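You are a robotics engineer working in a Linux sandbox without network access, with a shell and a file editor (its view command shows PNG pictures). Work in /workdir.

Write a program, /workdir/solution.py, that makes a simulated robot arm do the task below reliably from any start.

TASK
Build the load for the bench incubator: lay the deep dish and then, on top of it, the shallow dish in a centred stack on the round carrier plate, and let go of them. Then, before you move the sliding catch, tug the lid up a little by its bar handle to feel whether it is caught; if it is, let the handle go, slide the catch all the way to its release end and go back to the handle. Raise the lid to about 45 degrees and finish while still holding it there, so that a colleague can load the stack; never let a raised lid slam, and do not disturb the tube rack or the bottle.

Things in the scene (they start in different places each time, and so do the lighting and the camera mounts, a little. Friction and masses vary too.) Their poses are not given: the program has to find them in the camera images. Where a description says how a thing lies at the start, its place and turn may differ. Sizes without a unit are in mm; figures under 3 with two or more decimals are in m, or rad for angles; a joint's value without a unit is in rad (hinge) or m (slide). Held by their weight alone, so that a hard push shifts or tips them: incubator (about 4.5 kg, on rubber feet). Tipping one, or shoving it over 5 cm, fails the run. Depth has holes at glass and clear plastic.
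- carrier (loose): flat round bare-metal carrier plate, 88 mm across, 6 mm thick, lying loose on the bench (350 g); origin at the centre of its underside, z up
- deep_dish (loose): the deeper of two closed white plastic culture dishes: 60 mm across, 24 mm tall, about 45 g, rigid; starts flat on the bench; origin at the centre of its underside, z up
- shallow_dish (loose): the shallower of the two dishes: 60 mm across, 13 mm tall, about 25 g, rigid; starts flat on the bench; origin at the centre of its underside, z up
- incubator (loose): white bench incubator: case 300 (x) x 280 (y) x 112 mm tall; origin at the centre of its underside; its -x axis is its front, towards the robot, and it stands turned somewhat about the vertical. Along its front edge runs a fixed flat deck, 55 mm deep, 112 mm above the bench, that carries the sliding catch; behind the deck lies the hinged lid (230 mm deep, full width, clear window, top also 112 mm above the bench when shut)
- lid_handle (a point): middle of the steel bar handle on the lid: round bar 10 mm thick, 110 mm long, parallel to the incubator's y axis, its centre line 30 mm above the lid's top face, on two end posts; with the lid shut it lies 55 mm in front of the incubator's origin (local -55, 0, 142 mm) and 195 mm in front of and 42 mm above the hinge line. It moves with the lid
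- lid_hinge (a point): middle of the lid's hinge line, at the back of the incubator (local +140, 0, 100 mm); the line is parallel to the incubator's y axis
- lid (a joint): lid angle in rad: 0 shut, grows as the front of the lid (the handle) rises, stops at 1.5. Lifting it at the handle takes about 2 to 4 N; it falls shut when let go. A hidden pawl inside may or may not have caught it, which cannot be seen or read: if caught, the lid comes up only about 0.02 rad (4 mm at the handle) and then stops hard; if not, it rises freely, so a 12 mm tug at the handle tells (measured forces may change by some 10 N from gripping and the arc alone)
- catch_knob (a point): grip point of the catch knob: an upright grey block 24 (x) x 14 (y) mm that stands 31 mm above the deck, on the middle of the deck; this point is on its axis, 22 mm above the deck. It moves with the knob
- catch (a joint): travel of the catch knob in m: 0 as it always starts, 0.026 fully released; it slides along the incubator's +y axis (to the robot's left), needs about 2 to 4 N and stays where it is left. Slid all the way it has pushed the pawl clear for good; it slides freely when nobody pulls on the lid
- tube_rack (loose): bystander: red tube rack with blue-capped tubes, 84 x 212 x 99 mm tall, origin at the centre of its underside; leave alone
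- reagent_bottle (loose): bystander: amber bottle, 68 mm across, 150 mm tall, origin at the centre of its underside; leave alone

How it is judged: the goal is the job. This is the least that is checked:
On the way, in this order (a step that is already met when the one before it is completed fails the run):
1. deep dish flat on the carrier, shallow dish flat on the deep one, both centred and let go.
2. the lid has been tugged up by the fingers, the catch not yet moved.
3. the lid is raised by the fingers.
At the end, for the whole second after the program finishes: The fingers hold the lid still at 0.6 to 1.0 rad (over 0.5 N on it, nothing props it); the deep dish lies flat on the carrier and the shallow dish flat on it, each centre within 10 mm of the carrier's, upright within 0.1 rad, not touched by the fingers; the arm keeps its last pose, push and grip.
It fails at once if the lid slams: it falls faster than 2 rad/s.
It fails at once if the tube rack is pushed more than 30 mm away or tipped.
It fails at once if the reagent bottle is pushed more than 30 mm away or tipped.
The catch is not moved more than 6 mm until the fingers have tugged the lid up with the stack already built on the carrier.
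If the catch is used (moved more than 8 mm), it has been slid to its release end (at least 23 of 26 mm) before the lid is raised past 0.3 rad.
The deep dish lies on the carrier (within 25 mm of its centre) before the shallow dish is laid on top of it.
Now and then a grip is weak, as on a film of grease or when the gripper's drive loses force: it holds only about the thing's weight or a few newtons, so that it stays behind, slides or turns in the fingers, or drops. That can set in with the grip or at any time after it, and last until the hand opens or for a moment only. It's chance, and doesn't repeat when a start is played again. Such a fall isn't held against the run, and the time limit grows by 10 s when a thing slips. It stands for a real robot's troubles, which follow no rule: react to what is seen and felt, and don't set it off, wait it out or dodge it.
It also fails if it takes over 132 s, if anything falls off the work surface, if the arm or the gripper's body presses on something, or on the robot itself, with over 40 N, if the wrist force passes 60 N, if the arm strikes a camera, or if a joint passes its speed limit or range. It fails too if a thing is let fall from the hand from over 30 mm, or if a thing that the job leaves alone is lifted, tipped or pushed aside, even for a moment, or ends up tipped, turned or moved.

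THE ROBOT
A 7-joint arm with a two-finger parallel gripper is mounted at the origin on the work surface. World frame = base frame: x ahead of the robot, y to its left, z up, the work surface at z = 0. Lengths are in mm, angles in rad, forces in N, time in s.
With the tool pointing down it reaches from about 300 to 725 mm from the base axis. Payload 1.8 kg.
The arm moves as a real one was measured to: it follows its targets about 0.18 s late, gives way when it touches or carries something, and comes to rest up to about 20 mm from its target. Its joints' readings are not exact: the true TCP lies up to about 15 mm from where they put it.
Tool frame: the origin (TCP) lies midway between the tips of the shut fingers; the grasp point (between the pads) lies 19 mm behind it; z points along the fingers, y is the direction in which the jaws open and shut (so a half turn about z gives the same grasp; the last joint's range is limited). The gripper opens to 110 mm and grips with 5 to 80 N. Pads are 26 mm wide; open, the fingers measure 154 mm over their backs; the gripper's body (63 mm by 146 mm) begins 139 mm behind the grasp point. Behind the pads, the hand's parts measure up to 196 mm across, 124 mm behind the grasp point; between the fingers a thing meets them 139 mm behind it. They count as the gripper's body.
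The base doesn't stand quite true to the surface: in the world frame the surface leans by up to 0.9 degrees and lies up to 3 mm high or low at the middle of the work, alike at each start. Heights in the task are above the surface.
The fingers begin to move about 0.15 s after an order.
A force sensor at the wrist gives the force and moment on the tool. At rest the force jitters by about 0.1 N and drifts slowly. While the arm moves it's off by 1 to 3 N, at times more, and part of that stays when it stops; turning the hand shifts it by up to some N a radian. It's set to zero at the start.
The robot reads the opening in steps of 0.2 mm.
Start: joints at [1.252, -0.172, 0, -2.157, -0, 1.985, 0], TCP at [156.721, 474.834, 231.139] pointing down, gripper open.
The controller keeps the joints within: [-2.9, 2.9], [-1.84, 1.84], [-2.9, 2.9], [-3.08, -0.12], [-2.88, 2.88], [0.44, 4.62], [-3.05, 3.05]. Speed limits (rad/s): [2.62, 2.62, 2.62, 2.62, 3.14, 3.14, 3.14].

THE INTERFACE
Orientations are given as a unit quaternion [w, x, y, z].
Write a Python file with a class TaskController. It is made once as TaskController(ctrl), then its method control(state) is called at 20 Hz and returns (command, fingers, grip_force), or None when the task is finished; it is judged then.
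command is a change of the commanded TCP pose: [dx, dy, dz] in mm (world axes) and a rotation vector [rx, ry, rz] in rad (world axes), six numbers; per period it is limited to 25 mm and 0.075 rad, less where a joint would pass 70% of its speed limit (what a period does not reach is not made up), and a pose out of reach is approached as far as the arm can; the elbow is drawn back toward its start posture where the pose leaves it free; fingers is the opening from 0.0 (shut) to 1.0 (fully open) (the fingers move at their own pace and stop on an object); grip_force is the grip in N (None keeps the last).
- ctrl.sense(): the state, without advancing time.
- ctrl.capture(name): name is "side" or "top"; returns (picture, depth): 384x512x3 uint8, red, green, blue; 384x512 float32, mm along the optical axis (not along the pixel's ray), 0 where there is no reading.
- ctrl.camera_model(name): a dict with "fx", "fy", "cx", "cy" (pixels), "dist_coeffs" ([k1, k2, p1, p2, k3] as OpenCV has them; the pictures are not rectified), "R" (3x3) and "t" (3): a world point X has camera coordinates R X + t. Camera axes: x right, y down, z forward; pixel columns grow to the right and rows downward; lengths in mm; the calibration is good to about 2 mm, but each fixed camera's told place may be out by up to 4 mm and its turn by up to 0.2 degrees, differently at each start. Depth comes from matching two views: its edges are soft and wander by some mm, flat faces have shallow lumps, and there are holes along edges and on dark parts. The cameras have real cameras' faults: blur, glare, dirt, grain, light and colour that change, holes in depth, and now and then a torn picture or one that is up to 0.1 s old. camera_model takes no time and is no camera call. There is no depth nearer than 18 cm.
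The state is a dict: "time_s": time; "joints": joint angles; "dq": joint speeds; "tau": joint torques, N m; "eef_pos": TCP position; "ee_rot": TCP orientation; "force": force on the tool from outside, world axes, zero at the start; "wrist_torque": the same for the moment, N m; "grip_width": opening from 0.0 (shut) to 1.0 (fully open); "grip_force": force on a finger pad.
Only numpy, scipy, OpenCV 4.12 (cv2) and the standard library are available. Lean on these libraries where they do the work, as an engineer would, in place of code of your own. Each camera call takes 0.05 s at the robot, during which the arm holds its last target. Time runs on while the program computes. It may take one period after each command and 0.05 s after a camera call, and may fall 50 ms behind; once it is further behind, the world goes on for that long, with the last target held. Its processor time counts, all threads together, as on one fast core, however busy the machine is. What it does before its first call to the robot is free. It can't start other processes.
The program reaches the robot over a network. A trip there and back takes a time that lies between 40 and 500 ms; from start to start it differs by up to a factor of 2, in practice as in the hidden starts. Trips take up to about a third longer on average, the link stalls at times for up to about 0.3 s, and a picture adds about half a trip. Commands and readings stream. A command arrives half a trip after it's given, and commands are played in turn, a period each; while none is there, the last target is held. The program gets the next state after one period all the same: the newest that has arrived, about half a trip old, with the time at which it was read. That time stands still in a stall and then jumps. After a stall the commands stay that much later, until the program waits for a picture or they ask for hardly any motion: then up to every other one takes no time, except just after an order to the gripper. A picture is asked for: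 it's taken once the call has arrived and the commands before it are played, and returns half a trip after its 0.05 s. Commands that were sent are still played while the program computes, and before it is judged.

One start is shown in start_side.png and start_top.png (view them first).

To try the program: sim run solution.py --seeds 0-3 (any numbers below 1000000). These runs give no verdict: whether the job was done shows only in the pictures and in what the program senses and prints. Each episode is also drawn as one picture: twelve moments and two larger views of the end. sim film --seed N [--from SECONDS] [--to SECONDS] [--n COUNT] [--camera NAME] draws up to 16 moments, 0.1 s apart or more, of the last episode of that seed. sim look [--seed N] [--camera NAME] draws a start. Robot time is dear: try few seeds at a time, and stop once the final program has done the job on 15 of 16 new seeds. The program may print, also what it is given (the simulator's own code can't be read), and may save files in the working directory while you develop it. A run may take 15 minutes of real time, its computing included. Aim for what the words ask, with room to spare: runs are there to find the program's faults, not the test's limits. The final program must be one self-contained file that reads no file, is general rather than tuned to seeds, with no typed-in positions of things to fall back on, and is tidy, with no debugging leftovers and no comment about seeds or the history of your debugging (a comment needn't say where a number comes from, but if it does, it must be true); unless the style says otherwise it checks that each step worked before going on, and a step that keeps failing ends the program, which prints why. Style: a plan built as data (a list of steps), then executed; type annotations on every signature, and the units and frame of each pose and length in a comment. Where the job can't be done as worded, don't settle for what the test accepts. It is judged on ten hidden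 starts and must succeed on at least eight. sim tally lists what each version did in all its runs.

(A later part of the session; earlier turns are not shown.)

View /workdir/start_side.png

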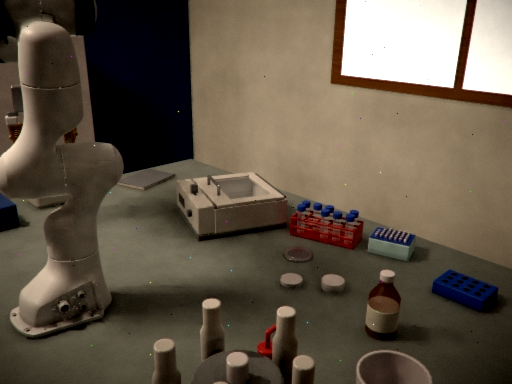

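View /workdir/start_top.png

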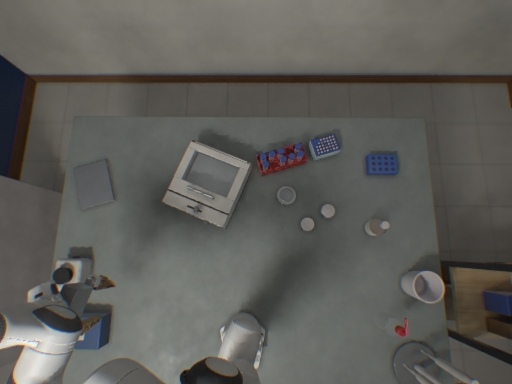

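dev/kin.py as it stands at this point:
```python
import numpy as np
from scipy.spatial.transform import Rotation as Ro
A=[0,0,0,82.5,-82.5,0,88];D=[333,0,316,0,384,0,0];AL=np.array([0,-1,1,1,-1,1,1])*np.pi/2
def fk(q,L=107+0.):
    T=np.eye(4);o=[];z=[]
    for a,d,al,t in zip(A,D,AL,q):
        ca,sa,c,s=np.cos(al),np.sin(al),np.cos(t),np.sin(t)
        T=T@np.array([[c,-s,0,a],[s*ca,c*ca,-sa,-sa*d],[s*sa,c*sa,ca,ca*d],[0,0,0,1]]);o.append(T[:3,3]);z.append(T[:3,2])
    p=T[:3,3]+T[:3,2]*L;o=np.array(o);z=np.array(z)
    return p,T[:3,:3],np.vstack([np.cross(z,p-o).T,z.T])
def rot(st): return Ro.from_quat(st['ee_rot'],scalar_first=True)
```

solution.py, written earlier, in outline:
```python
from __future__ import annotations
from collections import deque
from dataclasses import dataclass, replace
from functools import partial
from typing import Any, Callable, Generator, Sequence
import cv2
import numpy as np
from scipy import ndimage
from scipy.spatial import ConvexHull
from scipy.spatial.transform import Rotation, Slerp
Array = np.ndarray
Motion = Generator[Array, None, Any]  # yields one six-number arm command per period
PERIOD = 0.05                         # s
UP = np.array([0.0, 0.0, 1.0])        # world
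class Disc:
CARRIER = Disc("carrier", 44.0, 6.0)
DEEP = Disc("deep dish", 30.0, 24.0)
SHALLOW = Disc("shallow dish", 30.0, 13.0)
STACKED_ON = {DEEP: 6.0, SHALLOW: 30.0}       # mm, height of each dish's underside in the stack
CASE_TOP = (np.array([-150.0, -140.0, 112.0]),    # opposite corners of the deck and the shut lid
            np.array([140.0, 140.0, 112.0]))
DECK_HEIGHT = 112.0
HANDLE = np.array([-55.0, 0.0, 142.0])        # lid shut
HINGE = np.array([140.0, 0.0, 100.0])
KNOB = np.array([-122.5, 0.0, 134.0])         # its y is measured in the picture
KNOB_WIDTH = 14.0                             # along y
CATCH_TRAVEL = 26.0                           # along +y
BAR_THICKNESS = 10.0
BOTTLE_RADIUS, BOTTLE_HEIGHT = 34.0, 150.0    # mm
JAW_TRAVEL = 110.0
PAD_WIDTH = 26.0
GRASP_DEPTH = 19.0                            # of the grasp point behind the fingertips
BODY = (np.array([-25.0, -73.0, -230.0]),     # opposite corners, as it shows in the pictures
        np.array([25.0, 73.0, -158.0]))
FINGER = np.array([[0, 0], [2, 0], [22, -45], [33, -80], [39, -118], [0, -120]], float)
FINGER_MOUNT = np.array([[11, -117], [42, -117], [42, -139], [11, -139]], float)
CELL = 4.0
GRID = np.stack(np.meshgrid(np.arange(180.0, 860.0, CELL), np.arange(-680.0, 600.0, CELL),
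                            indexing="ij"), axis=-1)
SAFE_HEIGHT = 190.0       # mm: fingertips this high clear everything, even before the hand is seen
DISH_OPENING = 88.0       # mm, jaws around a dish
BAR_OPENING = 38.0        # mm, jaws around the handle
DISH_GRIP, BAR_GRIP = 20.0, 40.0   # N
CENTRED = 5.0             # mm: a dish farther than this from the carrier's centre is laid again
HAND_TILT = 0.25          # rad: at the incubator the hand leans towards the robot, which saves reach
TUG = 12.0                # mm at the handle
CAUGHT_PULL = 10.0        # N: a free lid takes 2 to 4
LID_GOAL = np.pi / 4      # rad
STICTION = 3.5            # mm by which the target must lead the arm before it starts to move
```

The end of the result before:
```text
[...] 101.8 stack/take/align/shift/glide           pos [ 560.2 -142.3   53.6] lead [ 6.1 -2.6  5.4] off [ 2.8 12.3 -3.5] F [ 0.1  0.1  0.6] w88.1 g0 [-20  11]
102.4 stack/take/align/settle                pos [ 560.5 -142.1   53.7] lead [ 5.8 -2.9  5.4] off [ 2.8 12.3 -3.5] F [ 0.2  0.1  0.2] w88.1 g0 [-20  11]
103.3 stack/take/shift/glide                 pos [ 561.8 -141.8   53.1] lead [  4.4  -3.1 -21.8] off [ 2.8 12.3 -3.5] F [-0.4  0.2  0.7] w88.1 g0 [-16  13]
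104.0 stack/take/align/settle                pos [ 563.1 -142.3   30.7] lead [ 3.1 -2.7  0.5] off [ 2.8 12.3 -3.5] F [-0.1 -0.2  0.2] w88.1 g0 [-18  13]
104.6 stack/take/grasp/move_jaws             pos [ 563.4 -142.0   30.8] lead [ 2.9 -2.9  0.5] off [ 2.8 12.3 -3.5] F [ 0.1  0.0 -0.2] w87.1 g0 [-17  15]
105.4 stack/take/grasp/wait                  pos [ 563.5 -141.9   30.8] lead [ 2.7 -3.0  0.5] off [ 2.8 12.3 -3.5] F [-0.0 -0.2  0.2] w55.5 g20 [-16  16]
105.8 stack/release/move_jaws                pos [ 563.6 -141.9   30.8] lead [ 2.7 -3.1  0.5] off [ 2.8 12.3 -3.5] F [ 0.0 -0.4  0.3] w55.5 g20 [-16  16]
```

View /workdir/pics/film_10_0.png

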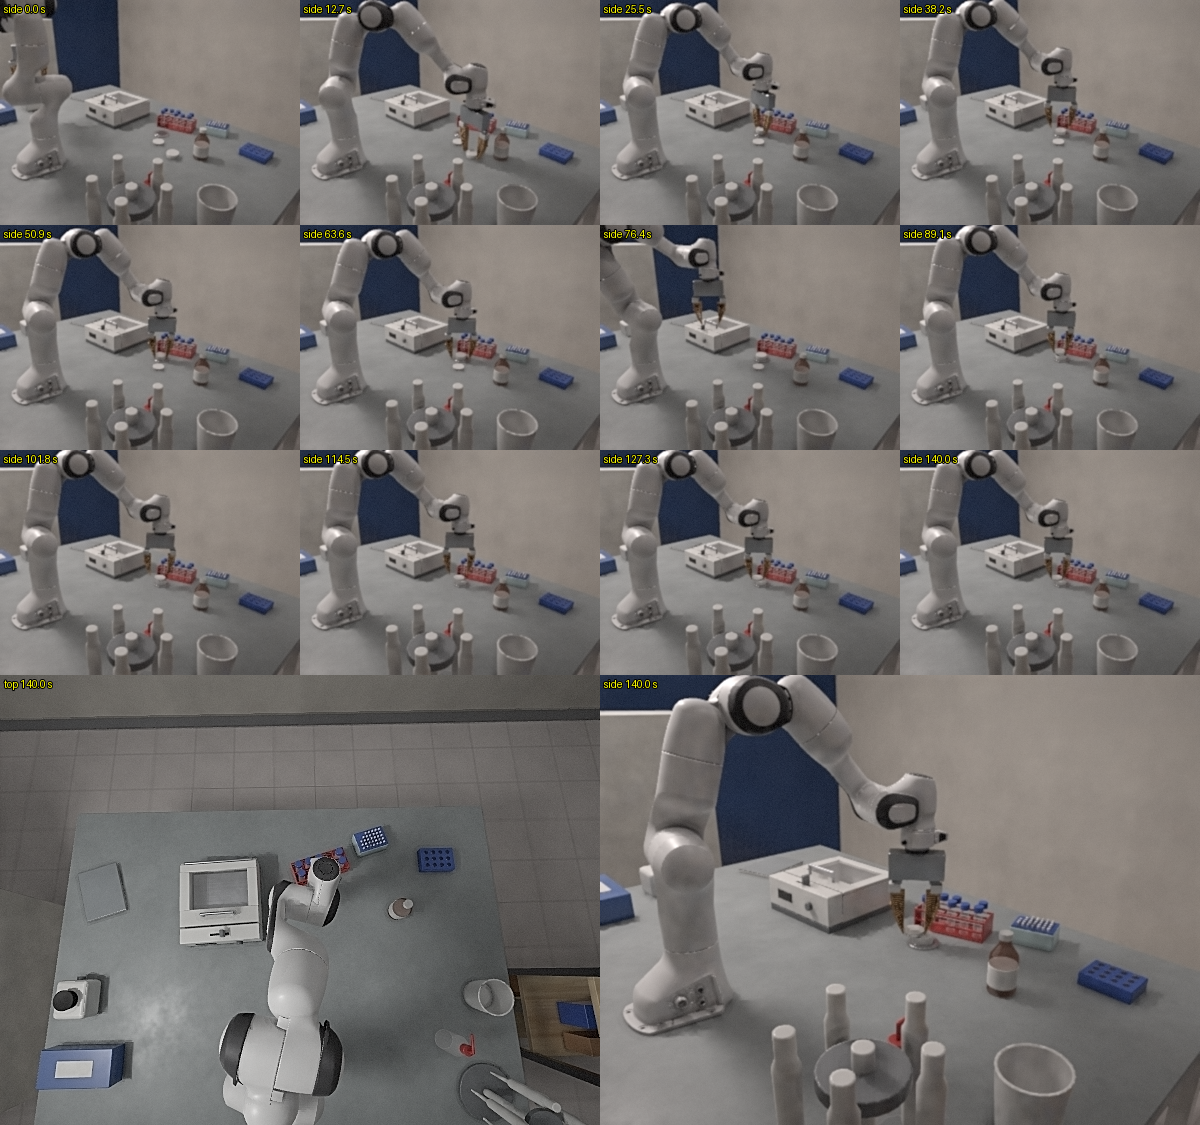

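```bash
cd /workdir/dev; cat > t3.py <<'E'
import sys; sys.path.insert(0,'/workdir')
import pickle; from solution import *; from kin import fk,rot
np.set_printoptions(suppress=True,precision=1,linewidth=220)
d=pickle.load(open('../data/r60458.pkl','rb')); cam=Camera('side',d['cam']['side']); cam.t=d['side_t']
e=pickle.load(open('../data/e1.pkl','rb'))
S=[(im['side'],st) for st,im in e['shots'][1:]]+[(r,st) for n,r,st in d['shots'][4:] if n=='side']
M=[];A=[]
for r,st in S:
    v=View(cam,[r]); w=st['grip_width']*110; p0=st['eef_pos']; R=rot(st)
    p,R2=find_hand(v,p0+[3,10,-3],R,w,8)
    s=unit(p-cam.place); a=unit(np.cross(s,UP)); u=np.cross(a,s); B=np.array([a,u,s]); roll=(R2*R.inv()).as_rotvec()@s
    print(p0,'%.0f'%w,p-p0,B@(p-p0),'%.1f'%(roll*1000),'%.2f'%azimuth(R.apply([1,0,0])))
    M.append((st['joints'],B,B@(p-p0),roll))
    sp,_=v.outline([p+R2.apply(x) for x in hand_parts(w)]+[cylinder(CARRIER,d['carrier'])]); cu=cam.project(p+[0,0,100]);k=4
    T=np.array([[k,0,160-k*cu[0]],[0,k,220-k*cu[1]]]); o=cv2.warpAffine((255*(r[0][...,::-1]/255.)**.7).astype('u1'),T,(320,440),flags=cv2.INTER_CUBIC)
    for q in sp: cv2.circle(o,tuple((T@np.r_[q,1]).round().astype(int).tolist()),1,(0,255,0),-1)
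    A.append(o)
cv2.imwrite('../pics/c.png',np.vstack([np.hstack(A[7+i*5:12+i*5]) for i in range(2)]))
H=[];y=[]
for q,B,m,roll in M:
    _,_,J=fk(q,348.3); H.append(np.vstack([np.c_[B@J[:3],B],np.r_[B[2]@J[3:],0,0,0]])); y.append(np.r_[m,roll])
H=np.array(H);y=np.array(y);W=1/np.array([.7,1,2.5,.004]); pr=1/np.r_[[.012]*7,4,4,4]
x=np.linalg.lstsq(np.vstack([(H*W[:,None]).reshape(-1,10),np.diag(pr)]),np.r_[(y*W).ravel(),np.zeros(10)],rcond=None)[0]
print(x*np.r_[[1000]*7,1,1,1]); print(((y-H@x)*[1,1,1,1000]).T)
# controller law
L=d['log']; t=np.array([l['st']['time_s'] for l in L])
pickle.dump(L,open('../data/L.pkl','wb'))
np.set_printoptions(precision=2)
for i,l in enumerate(L):
    if i+1<len(L) and L[i+1]['w']!=l['w'] and ('settle' in l['w'] or 'push' in l['w']) and t[i]<100:
        st=l['st']; _,_,J=fk(st['joints'],348.3); ex=np.r_[l['target']-st['eef_pos'],(Rotation.from_quat(l['tq'])*rot(st).inv()).as_rotvec()]
        print('%5.1f'%t[i],l['w'][-14:],(np.linalg.pinv(J)@ex*1000).round(0),(ex*[1,1,1,1e3,1e3,1e3]).round(0),st['tau'],(st['dq']*1000).round(0))
E
OMP_NUM_THREADS=1 python3 t3.py
```

View /workdir/pics/c.png

```text
[430.2 147.2 226.8] 44 [-2.1 12.7  0. ] [-8.9  2.6  8.9] 38.5 1.56
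[560.  199.  222.1] 44 [-2.6 13.4 -2.2] [-10.2   0.2   9.4] 39.0 1.56
[520.7 -97.7 195.5] 110 [ 2.2 13.3 -2.4] [-7.6  1.3 11.3] 34.9 0.72
[ 398.8 -196.9   56.3] 110 [ 1.9 10.3 -1.8] [-5.6  2.4  8.7] 28.0 0.68
[ 397.2 -201.5   56.8] 110 [ 1.4  9.8 -0. ] [-5.7  3.6  7.2] 26.5 -0.78
[399.2 -52.8  54.6] 0 [-1.3 11.2  0.1] [-8.   3.4  7.2] 37.4 0.69
[397.6 -50.4   0.4] 0 [-1.2  9.2 -0.8] [-6.7  2.2  6.1] 29.5 0.69
[ 424.5 -343.9  184.2] 88 [ 7.3 12.  -1.8] [-4.4  3.5 13. ] 18.0 -0.14
[ 424.5 -357.    36. ] 88 [ 4.7 11.8 -4.1] [-6.   1.9 11.8] 22.5 -0.13
[ 556.4 -161.7   20.9] 57 [ 3.6 12.6 -5. ] [-6.8  0.3 12.3] 11.5 -0.11
[ 550.3 -165.7   44.9] 88 [ 2.  12.6 -3.6] [-7.9  1.  10.7] 30.5 0.78
[ 563.7 -162.7   22.2] 57 [ 2.  11.6 -3.5] [-7.2  0.9  9.9] 22.0 0.79
[ 557.1 -161.9   43. ] 88 [ 2.6 12.7 -3.9] [-7.6  0.9 11.2] 29.0 0.78
[ 567.3 -163.4   20.5] 57 [ 2.1 11.2 -4.1] [-6.9  0.2 10. ] 23.5 0.78
[ 474.1 -226.    28.2] 88 [ 2.1 10.9 -3. ] [-6.5  1.5  9.4] 26.5 0.78
[ 561.5 -159.    43.3] 56 [ 2.4 12.1 -3.7] [-7.3  0.8 10.6] 25.0 0.80
[ 557.4 -154.6   57.1] 88 [ 2.8 12.2 -3.5] [-7.   1.1 10.9] 26.5 0.78
[ 553.1 -152.2   56.8] 88 [ 2.2 12.2 -3.6] [-7.4  0.8 10.6] 27.5 0.78
[ 552.  -150.4   57.8] 88 [ 3.  12.3 -3.4] [-6.9  1.2 11.1] 25.0 0.78
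[ 546.7 -146.2   57.3] 88 [ 2.8 11.8 -3.4] [-6.6  1.1 10.7] 24.0 0.78
[ 14.7  14.2 -12.9   3.   32.7  -3.   -4.    3.1   4.8   4. ]
[[  0.7  -0.5   0.1   0.1   0.1  -1.3  -0.9   0.3  -0.5   0.8  -0.7   0.1  -0.3   0.4  -0.2   0.2   0.3  -0.    0.4   0.6]
 [  1.4   0.7  -0.7  -0.8   0.2   0.3   0.   -0.2  -0.8  -0.2  -0.    0.4   0.1  -0.2  -0.3   0.1   0.2  -0.1   0.3   0.1]
 [ -1.4  -1.3  -1.5  -0.8  -2.8  -1.9  -0.4  -0.5   1.8   3.2   1.2   1.    1.8   1.2   0.6   1.1   1.2   1.    1.5   1.1]
 [  4.    8.3   6.8   1.8   0.    7.5   0.8  -1.    0.3 -16.2   4.6  -4.6   2.6  -3.    1.   -2.6  -0.1   0.8  -1.8  -2.8]]
  6.2 at_hand/settle [ -2.  29.  -0.  32.  24.  -1. -26.] [10. -4.  1.  1. -9. 12.] [ -0.61 -28.65   0.81  26.95   1.54   3.2   -0.39] [-187.    3.  198.    4.    0.   -0.    0.]
  9.6 at_hand/settle [ -1. -10.  -2.   2.  -9.   1. -10.] [  2.  -5.   6. -12.  -7.  14.] [ -1.24 -39.6   -0.79  23.15  -0.37   3.23  -0.27] [-71.  -3.  72.   0.   0.   1.   0.]
 11.2 e/align/settle [  1.   4.  -4.  17. -13.  -5.   3.] [  3.  -7.   4. -13.   0.   5.] [ -1.31 -39.16  -0.29  23.74  -0.3    3.11   0.02] [-49.   0.  47.   1. -14.  -0.  -0.]
 13.6 tack/take/push [ 4. 26. -5.  4. -9. 31. 11.] [  1.  -5. -11. -13.  -0.  -5.] [ -1.32 -38.63   0.25  20.74  -0.28   3.25   0.3 ] [-16.  -6.  17.   0. -10.  -6.   0.]
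 14.4 e/align/settle [  6.  -7.  -8.   6. -13.  -5.  19.] [  1.  -5.   6. -12.   1.  -9.] [ -1.24 -41.2    0.37  22.19  -0.37   3.     0.41] [-14.   1.  12.   1.  -8.  -1.  -0.]
 15.1 e/align/settle [  7. -10.  -8.   6. -14. -10.  22.] [  1.  -5.   7. -12.   2. -11.] [ -1.26 -41.56   0.5   22.37  -0.38   2.98   0.51] [-10.  -7.  10.  -0.  -5.   0.  -1.]
 16.0 e/align/settle [  7. -10.  -9.   6. -15. -13.  24.] [ -0.  -4.   7. -10.   5. -13.] [ -1.27 -41.33   0.6   22.35  -0.37   2.8    0.47] [-7. -2.  6.  1. -3. -0.  0.]
 21.0 at_hand/settle [  9.  11.  -9.  24. -17.  -5.  26.] [  7.  -6.   2. -15.  -3. -13.] [  0.02 -40.88   0.33  23.62   0.04   3.13   0.46] [ 25.   0. -26.   0.  -0.   0.   1.]
 22.7 y/align/settle [  5.  16.  -5.  33.  -8. -22.  14.] [ 6. -4.  2. -5.  6. -8.] [  0.   -41.49   0.09  23.98   0.47   2.58   0.21] [ 16.   1. -11.   0.   0.   0.  -0.]
 23.8 y/align/settle [ 3. -7. -5. -2. -1. -8. 21.] [ -2.  -1.   2.  -1.   4. -21.] [ -0.24 -42.07  -0.31  21.91   0.85   2.59   0.5 ] [  9.   0. -12.  -1.   0.  -0.   1.]
 24.9 y/align/settle [ -1. -14.   0.  -9.   5.  -4.   4.] [-2.  1.  4.  3. -2. -9.] [ -0.22 -42.73  -0.1   21.87   1.04   2.77   0.13] [-0.  1.  1.  1. -1. -1. -0.]
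 25.8 y/align/settle [  1. -15.  -2. -10.   6.  -4.  15.] [ -2.   1.   4.   3.  -2. -21.] [ -0.36 -42.76  -0.45  21.82   1.15   2.77   0.44] [ 3.  1.  1.  0. -0. -0. -1.]
 27.9 stack/lay/push [ 1. 17. -1. -2.  7. 28. 15.] [  3.   1.  -8.   2. -10. -20.] [ -0.   -41.19  -0.33  21.56   1.25   3.23   0.41] [ 2. 18. -2.  0.  1. 15. -1.]
 34.8 at_hand/settle [ -9. -12.   6.  -3.  19.   6. -29.] [  4.   1.   6.  11. -19.  12.] [ -1.49 -41.79  -0.27  23.55   1.24   3.22  -0.53] [-20.   0.  19.   1.   1.   2.  -0.]
 36.3 e/align/settle [ -7.   1.   3.  14.  10.  -2. -23.] [  7.  -2.   5.   5. -13.  12.] [ -1.46 -41.18  -0.01  24.27   0.72   3.12  -0.42] [-26.   0.  26.   3.   0.  -0.   0.]
 37.2 e/align/settle [ -5.   9.   2.  21.   4.  -5. -18.] [ 7. -3.  3.  1. -7. 12.] [ -1.43 -40.61   0.19  24.31   0.47   2.96  -0.35] [-19.   1.  19.   4.  -0.   0.   0.]
 39.7 tack/take/push [ -4.  26.   1.   4.  -1.  33. -15.] [  4.  -4. -11.  -5. -10.  13.] [ -1.48 -40.71   0.52  21.67  -0.02   3.24  -0.36] [-5. -5.  5.  0.  0. -6. -0.]
 40.7 e/align/settle [ -2.  -5.  -1.   7.  -6.  -4. -12.] [ 4. -4.  6. -6. -7. 14.] [ -1.43 -43.16   0.62  23.    -0.08   2.98  -0.31] [-6. -0.  4.  0.  0.  1. -1.]
 41.4 e/align/settle [ -2.  -8.  -2.   7.  -7.  -8. -11.] [ 3. -4.  7. -7. -6. 14.] [ -1.54 -43.55   0.5   23.27  -0.15   2.97  -0.28] [-2. -3.  5. -1. -0. -1. -0.]
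 42.2 e/align/settle [ -1.  -9.  -2.   8.  -8. -11. -10.] [ 2. -4.  7. -7. -3. 13.] [ -1.49 -43.45   0.57  23.2   -0.18   2.83  -0.25] [-2. -4.  2. -0. -0. -0.  0.]
 45.1 at_hand/settle [  4.   1.  -5.   2. -15.  10.   3.] [  3.  -4.   1. -14.  -8.   7.] [ -0.93 -41.51   0.53  22.52  -0.34   3.28  -0.03] [ 0. -0. -1. -0.  0.  2. -0.]
 46.5 y/align/settle [  4.  18.  -5.  28. -15.   1.   4.] [ 10.  -6.   1. -14.  -7.   7.] [ -0.85 -41.2    0.64  23.97  -0.31   3.27  -0.05] [-1.  4.  0.  5.  0. -0. -1.]
 47.6 y/align/settle [  4.  16.  -5.  29. -14.  -9.   4.] [  8.  -5.   2. -12.  -1.   7.] [ -0.81 -42.05   0.64  24.12  -0.33   3.02  -0.09] [-0.  4. -1.  2. -0.  1. -1.]
 48.3 y/align/settle [  4.  -6.  -5.  -6. -14.   4.   3.] [ -1.  -3.   2. -12.  -1.   7.] [ -0.89 -42.42   0.56  22.03  -0.31   2.92  -0.06] [-1.  1.  0. -2.  1.  0. -0.]
 49.2 y/align/settle [  4. -19.  -5. -17. -15.  12.   3.] [ -1.  -3.   5. -15. -10.   7.] [ -0.96 -43.59   0.51  22.08  -0.32   3.32  -0.06] [-0.  0. -0. -0. -0. -0.  0.]
 51.2 stack/lay/push [  4.  18.  -5.  -5. -14.  34.   3.] [  2.  -4.  -9. -14.  -8.   7.] [ -0.92 -40.67   0.49  21.2   -0.31   3.37  -0.06] [ 0. -0. -0. -3.  0.  6.  0.]
 58.0 at_hand/settle [ -7. -12.   4.  -3.  11.   7. -24.] [  4.  -1.   6.   5. -17.  12.] [ -1.44 -41.98   0.16  23.47   0.84   3.27  -0.39] [-19.  -0.  19.   1.  -1.   5.   0.]
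 59.5 e/align/settle [ -6.  -1.   2.  12.   6.   0. -20.] [  7.  -3.   5.   1. -13.  12.] [ -1.48 -41.59   0.25  24.2    0.59   3.24  -0.39] [-14.  -0.  14.   4.  -0.   0.  -0.]
 60.4 e/align/settle [ -5.   8.   1.  20.   3.  -4. -18.] [ 7. -3.  3. -0. -8. 13.] [ -1.52 -40.91   0.34  24.33   0.45   3.13  -0.36] [-9. -0.  9. -1.  1.  0. -0.]
 63.0 tack/take/push [ -5.  31.   2.   3.   1.  38. -16.] [  4.  -3. -14.  -3. -10.  13.] [ -1.5  -40.04   0.53  21.15   0.17   3.32  -0.33] [-3.  8.  3.  0. -0. 11. -0.]
 64.0 e/align/settle [ -4.  -5.   0.   7.  -2.  -6. -14.] [ 3. -3.  5. -2. -5. 12.] [ -1.54 -43.11   0.56  22.77   0.11   2.89  -0.36] [-2.  2.  2. -2.  0. -2.  0.]
 67.0 at_hand/settle [ -2.  -1.  -2.   1. -11.   3. -14.] [ 1. -5.  1. -9. -2. 18.] [ -1.49 -41.53   0.44  22.19  -0.31   3.    -0.36] [ 1. -1.  0.  1.  1.  1.  1.]
 68.2 y/align/settle [ -2.  12.  -2.  21. -11.  -4. -14.] [ 5. -6.  1. -9. -2. 18.] [ -1.43 -41.27   0.5   23.36  -0.36   3.    -0.37] [ 0. -1.  0. -0.  0. -0.  0.]
 69.0 y/align/settle [ -2.  17.  -2.  30. -11.  -9. -14.] [ 8. -6.  1. -9. -1. 18.] [ -1.41 -41.4    0.56  23.91  -0.32   2.98  -0.34] [ 0.  8.  0.  9.  1. -0.  0.]
 69.9 y/align/settle [ -2.  16.  -2.  30. -10. -12. -14.] [ 7. -6.  1. -8.  1. 18.] [ -1.44 -41.66   0.58  23.95  -0.35   2.91  -0.38] [-0.  7.  1.  5. -0.  1.  0.]
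 71.8 stack/lay/push [ -2.  27.  -2.  25.  -9.  15. -14.] [  9.  -7.  -5. -10.  -9.  18.] [ -1.45 -41.74   0.53  23.37  -0.3    3.38  -0.39] [ 0.  7. -0.  5.  0.  1.  0.]
 78.5 at_hand/settle [ -8.  -8.   4.  -1.  21.  10. -31.] [  6.  -1.   5.   6. -22.  11.] [ -1.38 -36.6   -0.09  22.17   1.25   3.32  -0.48] [-46.  -5.  44.  -1.   1.  16.  -0.]
 80.0 e/align/settle [ -7.   1.   3.  13.  15.   3. -27.] [  8.  -3.   5.   3. -17.  12.] [ -1.34 -36.52   0.11  23.07   0.99   3.34  -0.46] [-25.   1.  25.   5.  -0.   1.  -0.]
 81.0 e/align/settle [ -5.   9.   2.  19.   8.  -1. -22.] [ 7. -4.  2.  1. -9. 12.] [ -1.35 -35.92   0.29  23.     0.68   3.15  -0.4 ] [-24.  -0.  23.  -1.  -0.   0.  -0.]
 83.5 tack/take/push [ -5.  38.   2.   9.   4.  39. -19.] [  6.  -4. -13.  -4. -10.  13.] [ -1.36 -35.2    0.56  20.44   0.29   3.37  -0.38] [-9.  1.  8.  0.  0.  2.  0.]
 84.5 e/align/settle [ -3.  -4.   0.  12.  -2.  -7. -15.] [ 5. -4.  6. -4. -7. 13.] [ -1.29 -38.17   0.66  22.05   0.13   2.96  -0.32] [-6.  0.  7. -0. -0.  1. -0.]
 85.3 e/align/settle [ -3.  -7.  -1.  11.  -4. -12. -13.] [ 3. -4.  7. -4. -4. 13.] [ -1.41 -38.54   0.58  22.1    0.05   2.88  -0.32] [-2.  0.  5.  3.  1. -0.  0.]
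 88.9 at_hand/settle [  8.  14. -10.  30. -24. -13.  27.] [  6.  -8.   3. -18.   2. -12.] [ -0.83 -40.39  -0.1   24.62  -0.27   2.88   0.42] [-0.  2. -3.  4.  1.  1.  0.]
 90.6 y/align/settle [  9.  15.  -8.  33. -22. -25.  22.] [  4.  -6.   2. -14.  12.  -6.] [ -0.01 -40.96  -0.21  24.58  -0.06   2.45   0.28] [-0.  4. -0.  2. -0.  0.  1.]
 91.3 y/align/settle [  8.  -7.  -7.  -1. -19. -13.  20.] [ -4.  -3.   2. -13.  12.  -5.] [  0.06 -41.42  -0.24  22.53   0.03   2.41   0.19] [ 5.  0. -7. -2. -1.  0. -0.]
 92.1 y/align/settle [  7. -12.  -7.  -6. -18. -11.  19.] [ -4.  -2.   4. -12.   8.  -5.] [  0.05 -41.86  -0.31  22.57   0.09   2.44   0.21] [ 5. -1. -6. -3. -0. -0.  1.]
 92.7 y/align/settle [ 16. -12.  -3.  -6. -19. -10.  34.] [ -2.   6.   4. -12.   8.  -6.] [  0.9  -41.84   0.53  22.46   0.16   2.45   0.33] [19.  0. -2.  0.  1. -0.  0.]
 94.7 stack/lay/push [  9.  12.  -7.  -5. -15.  29.  28.] [  3.  -3.  -6. -15.  -8. -15.] [  0.02 -40.66  -0.36  22.14   0.34   3.35   0.46] [ 3. 16. -2.  1.  3. 17.  0.]
```

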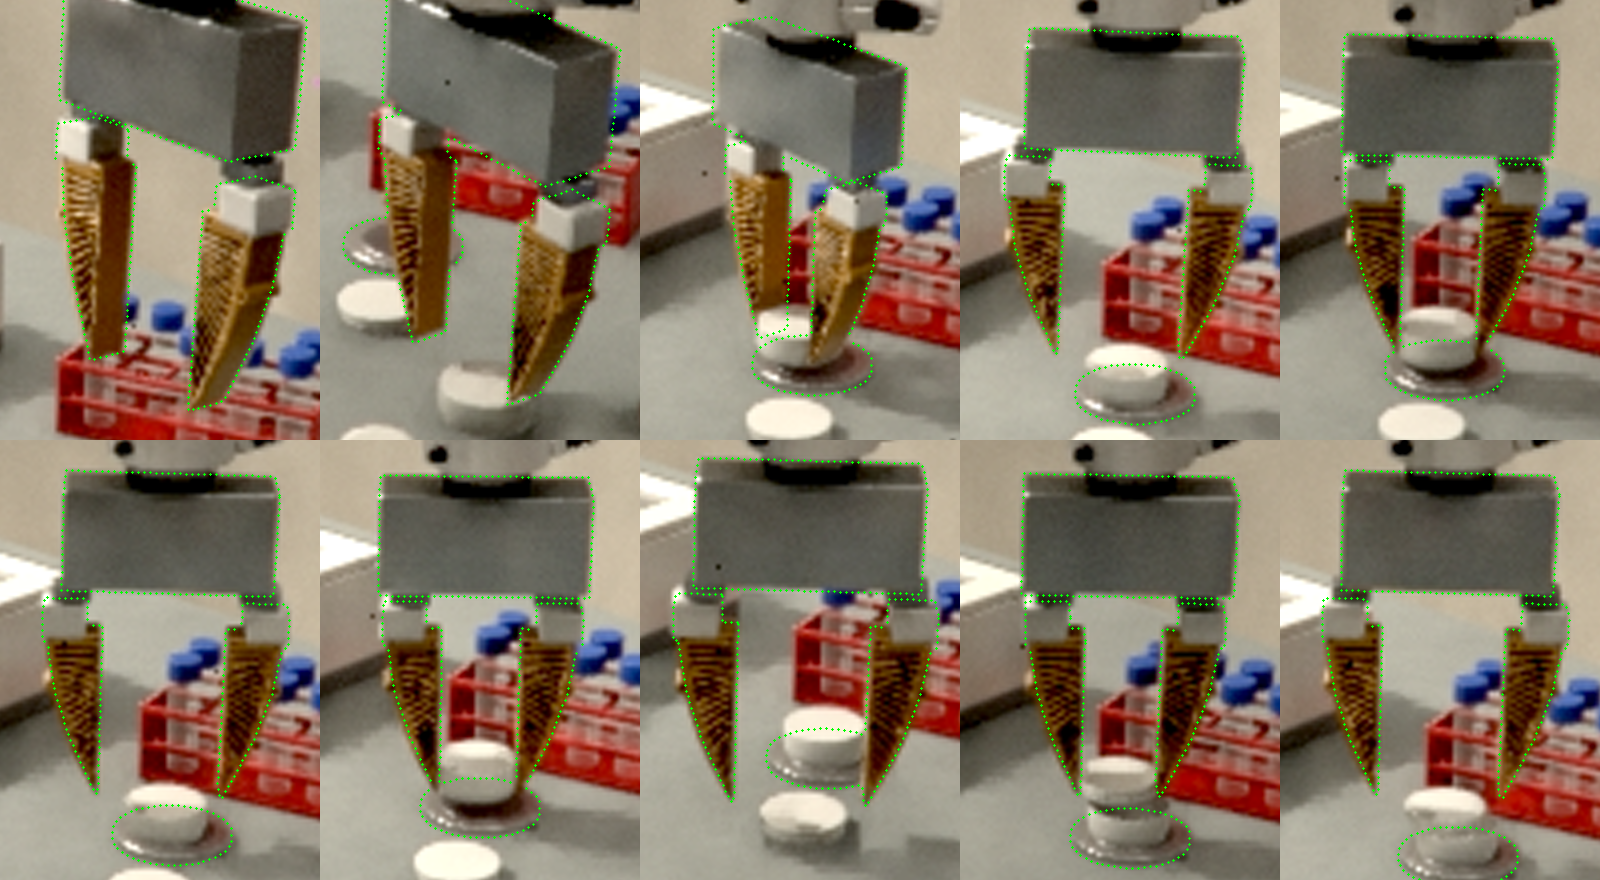

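```bash
cd /workdir/dev; cat > armsim.py <<'E'
import numpy as np
from scipy.spatial.transform import Rotation as Ro
from kin import fk
Kq=np.array([40,30,50,25,35,25,10.]);Dq=np.array([4,6,5,5,3,2,1.]);Kx=np.array([400,400,400,15,15,15.]);Dx=np.array([37,37,37,2,2,2.])
Q0=np.array([1.252,-0.172,0,-2.157,0,1.985,0]); S=np.array([1e-3]*3+[1]*3)[:,None]
def KD(q):
    J=fk(q,107)[2]*S; return np.diag(Kq)+J.T@(Kx[:,None]*J),np.diag(Dq)+J.T@(Dx[:,None]*J)
def ik(q,p,R,alpha=.05):
    for it in range(2):
        x,r,J=fk(q,348.3); J=J*S; e=np.r_[(p-x)/1e3,Ro.from_matrix(R@r.T).as_rotvec()]; Ji=np.linalg.pinv(J)
        q=q+Ji@e
        if it==0: w=Q0-q; w[6]=w[6]; q=q+alpha*(np.eye(7)-Ji@J)@w
    return q
class Sim:
    def __init__(s,q,par,floor=-1e9): s.q=q.copy(); s.qd=q.copy(); s.v=np.zeros(7); s.par=par; s.floor=floor; s.F=0
    def step(s,qd):
        K,D=KD(s.q); x,_,J=fk(s.q,348.3); J=J*S; tf=s.par[:7]; b=J[2]*s.par[7]+s.par[8:15]; q0=s.qd; h=.025
        for k in(.5,1):
            pen=max(s.floor-(x[2]),0) ; s.F=pen*8; 
            A=D+h*K; r=K@(q0+(qd-q0)*k-s.q)+b+J[2]*s.F; v=s.v
            if pen>0: A=A+h*8000*np.outer(J[2],J[2])
            for _ in range(12):
                for i in range(7):
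                    u=r[i]-A[i]@v+A[i,i]*v[i]; v[i]=np.sign(u)*max(abs(u)-tf[i],0)/A[i,i]
            s.q=s.q+h*v; x=x+J[:3]@v*h*1e3
        s.qd=qd
E
cat > fit.py <<'E'
import pickle; from armsim import *
np.set_printoptions(suppress=True,precision=2,linewidth=200)
L=pickle.load(open('../data/L.pkl','rb'))
A=[[] for _ in range(7)]; rows=[];y=[]
for i in range(30,len(L)):
    l=L[i]; st=l['st']
    if l['w']!=L[i-1]['w'] : continue
    if np.abs(L[i-8]['target']-l['target']).max()>5 or np.linalg.norm(st['force'])>2 or np.abs(st['dq']).max()>.12: continue
    if len({L[i-k]['st']['time_s']//1e9 for k in range(2)})>1 or st['time_s']-L[i-8]['st']['time_s']>.6: continue
    l0=L[i-8]; q=st['joints']; x,r,J=fk(q,348.3); J=J*S
    e=np.r_[(l0['target']-x)/1e3,(Ro.from_quat(l0['tq'])*Ro.from_matrix(r).inv()).as_rotvec()]
    K,D=KD(q); t=K@np.linalg.pinv(J)@e-D@st['dq']
    for j in(1,3,4,5,6):
        if abs(st['dq'][j])>.012:
            a=np.zeros(15); a[j]=np.sign(st['dq'][j]); a[7]=-J[2,j]; a[8+j]=-1; rows.append(a); y.append(t[j]); A[j].append((np.sign(st['dq'][j]),t[j]))
for j in(1,3,4,5,6):
    a=np.array(A[j]); print(j+1,[(int((a[:,0]==s).sum()),np.percentile(a[a[:,0]==s,1],[20,50,80]) if (a[:,0]==s).any() else 0) for s in(-1,1)])
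x=np.linalg.lstsq(np.vstack([rows,np.eye(15)*np.r_[[.01]*7,.05,[2]*7]]),np.r_[y,np.zeros(15)],rcond=None)[0]; print(x)
x[0]=.9;x[2]=.75
np.save('../data/par.npy',x)
for al in(.02,.05):
  s=Sim(L[0]['st']['joints'],x); out=[]
  for i,l in enumerate(L[:1200]):
    s.step(ik(s.qd,l['target'],Ro.from_quat(l['tq']).as_matrix(),al)); out.append((fk(s.q,348.3)[0],s.q.copy()))
    if i>9 and L[i+1]['w']!=l['w'] and 'settle' in l['w']: print(al,'%.1f'%l['st']['time_s'],l['target']-l['st']['eef_pos'],l['target']-out[i-6][0],l['st']['joints'][2].round(2),out[i-6][1][2].round(2))
E
OMP_NUM_THREADS=1 python3 fit.py
```

```text
2 [(5, array([-1.96,  1.13,  1.31])), (169, array([-0.51,  0.14,  0.71]))]
4 [(42, array([-0.17,  0.01,  0.07])), (70, array([1.76, 1.94, 2.17]))]
5 [(9, array([-0.66, -0.56, -0.56])), (0, 0)]
6 [(1, array([0.18, 0.18, 0.18])), (125, array([0.58, 0.64, 0.66]))]
7 [(0, 0), (2, array([0.51, 0.53, 0.55]))]
[ 0.    0.33 -0.    1.07  0.6   0.38  0.53 -0.99 -0.   -0.35 -0.   -0.56  0.   -0.16 -0.  ]
0.02 6.2 [10.27 -4.47  1.21] [ 5.64 -8.97  3.27] -0.56 -0.97
0.02 9.6 [ 1.52 -5.07  6.37] [ 1.31 -4.17  0.92] -0.21 -0.77
0.02 11.2 [ 2.84 -7.32  4.46] [ 4.89 -7.86  2.71] -0.15 -0.74
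0.02 14.4 [ 1.   -4.74  5.5 ] [-1.27 -4.11  3.56] -0.05 -0.62
0.02 15.1 [ 0.93 -4.61  7.26] [-1.83 -4.28  3.1 ] -0.05 -0.62
0.02 16.0 [-0.06 -3.88  6.71] [-1.88 -4.28  2.93] -0.04 -0.62
0.02 21.0 [ 7.41 -5.54  2.42] [10.92 -1.16 -0.17] 0.07 -0.56
0.02 22.7 [ 5.96 -3.55  1.97] [ 8.8  -0.81  0.41] 0.05 -0.55
0.02 23.8 [-2.22 -0.85  2.41] [0.82 3.73 1.1 ] 0.04 -0.54
0.02 24.9 [-2.01  0.83  4.39] [-0.39 -2.35  1.38] 0.02 -0.54
0.02 25.8 [-2.15  0.9   4.4 ] [1.01 3.54 1.01] 0.02 -0.54
0.02 34.8 [4.37 0.86 5.97] [ 3.62 -2.06 -1.42] -0.11 -0.65
0.02 36.3 [ 6.69 -2.03  4.72] [ 7.38 -5.14  2.67] -0.08 -0.59
0.02 37.2 [ 6.71 -3.39  2.93] [ 8.17 -5.53  2.45] -0.07 -0.56
0.02 40.7 [ 3.65 -3.77  5.55] [ 0.64 -2.04  2.75] -0.03 -0.44
0.02 41.4 [ 3.33 -4.06  7.2 ] [ 0.52 -1.99  2.41] -0.03 -0.44
0.02 42.2 [ 2.35 -4.23  7.16] [ 0.67 -1.67  2.28] -0.02 -0.44
0.02 45.1 [ 3.35 -4.43  1.09] [ 5.32 -0.79 -0.86] -0.01 -0.43
0.02 46.5 [ 9.63 -6.08  1.01] [10.91 -2.6   0.13] -0.01 -0.43
0.02 47.6 [ 7.72 -5.34  1.69] [ 9.58 -2.08  0.38] -0.01 -0.43
0.02 48.3 [-0.83 -3.07  1.68] [0.98 0.09 0.43] -0.01 -0.43
0.02 49.2 [-0.75 -3.21  5.49] [ 1.31 -0.38  0.94] -0.01 -0.43
0.02 58.0 [ 3.77 -0.68  5.89] [ 3.87 -1.65 -1.43] -0.07 -0.6
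0.02 59.5 [ 6.63 -2.71  5.33] [ 6.82 -4.52  1.98] -0.06 -0.56
0.02 60.4 [ 6.64 -3.47  3.14] [ 8.42 -5.54  2.45] -0.04 -0.53
0.02 64.0 [ 2.62 -3.07  5.  ] [ 0.6  -3.03  2.79] -0.03 -0.42
0.02 67.0 [ 0.56 -4.61  1.11] [ 3.2  -4.7  -0.76] -0.02 -0.42
0.05 6.2 [10.27 -4.47  1.21] [ 6.03 -8.52  3.18] -0.56 -0.95
0.05 9.6 [ 1.52 -5.07  6.37] [ 1.4  -4.09  0.8 ] -0.21 -0.73
0.05 11.2 [ 2.84 -7.32  4.46] [ 5.13 -7.8   2.01] -0.15 -0.71
0.05 14.4 [ 1.   -4.74  5.5 ] [-1.1  -4.14  3.64] -0.05 -0.61
0.05 15.1 [ 0.93 -4.61  7.26] [-1.08 -3.86  3.26] -0.05 -0.61
0.05 16.0 [-0.06 -3.88  6.71] [-0.74 -3.57  3.17] -0.04 -0.61
0.05 21.0 [ 7.41 -5.54  2.42] [10.52 -1.96 -0.25] 0.07 -0.56
0.05 22.7 [ 5.96 -3.55  1.97] [ 8.83 -0.94  0.42] 0.05 -0.55
0.05 23.8 [-2.22 -0.85  2.41] [0.9  3.79 1.12] 0.04 -0.54
0.05 24.9 [-2.01  0.83  4.39] [-0.29 -2.09  1.37] 0.02 -0.54
0.05 25.8 [-2.15  0.9   4.4 ] [1.03 3.48 1.03] 0.02 -0.54
0.05 34.8 [4.37 0.86 5.97] [ 3.09 -2.63 -0.96] -0.11 -0.58
0.05 36.3 [ 6.69 -2.03  4.72] [ 7.31 -5.1   2.52] -0.08 -0.52
0.05 37.2 [ 6.71 -3.39  2.93] [ 8.32 -5.82  1.86] -0.07 -0.5
0.05 40.7 [ 3.65 -3.77  5.55] [ 1.42 -2.45  2.93] -0.03 -0.41
0.05 41.4 [ 3.33 -4.06  7.2 ] [ 1.13 -3.21  2.77] -0.03 -0.41
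0.05 42.2 [ 2.35 -4.23  7.16] [ 1.02 -3.76  2.82] -0.02 -0.41
0.05 45.1 [ 3.35 -4.43  1.09] [ 5.83 -2.35 -0.3 ] -0.01 -0.42
0.05 46.5 [ 9.63 -6.08  1.01] [10.33 -3.09  0.42] -0.01 -0.42
0.05 47.6 [ 7.72 -5.34  1.69] [ 9.01 -2.    0.57] -0.01 -0.42
0.05 48.3 [-0.83 -3.07  1.68] [0.45 0.27 0.58] -0.01 -0.42
0.05 49.2 [-0.75 -3.21  5.49] [ 0.72 -0.15  1.14] -0.01 -0.42
0.05 58.0 [ 3.77 -0.68  5.89] [ 2.95 -2.95 -0.46] -0.07 -0.56
0.05 59.5 [ 6.63 -2.71  5.33] [ 6.53 -4.57  2.3 ] -0.06 -0.52
0.05 60.4 [ 6.64 -3.47  3.14] [ 8.55 -5.54  2.24] -0.04 -0.49
0.05 64.0 [ 2.62 -3.07  5.  ] [ 1.05 -3.03  2.9 ] -0.03 -0.4
0.05 67.0 [ 0.56 -4.61  1.11] [ 4.38 -2.94 -0.4 ] -0.02 -0.41
```

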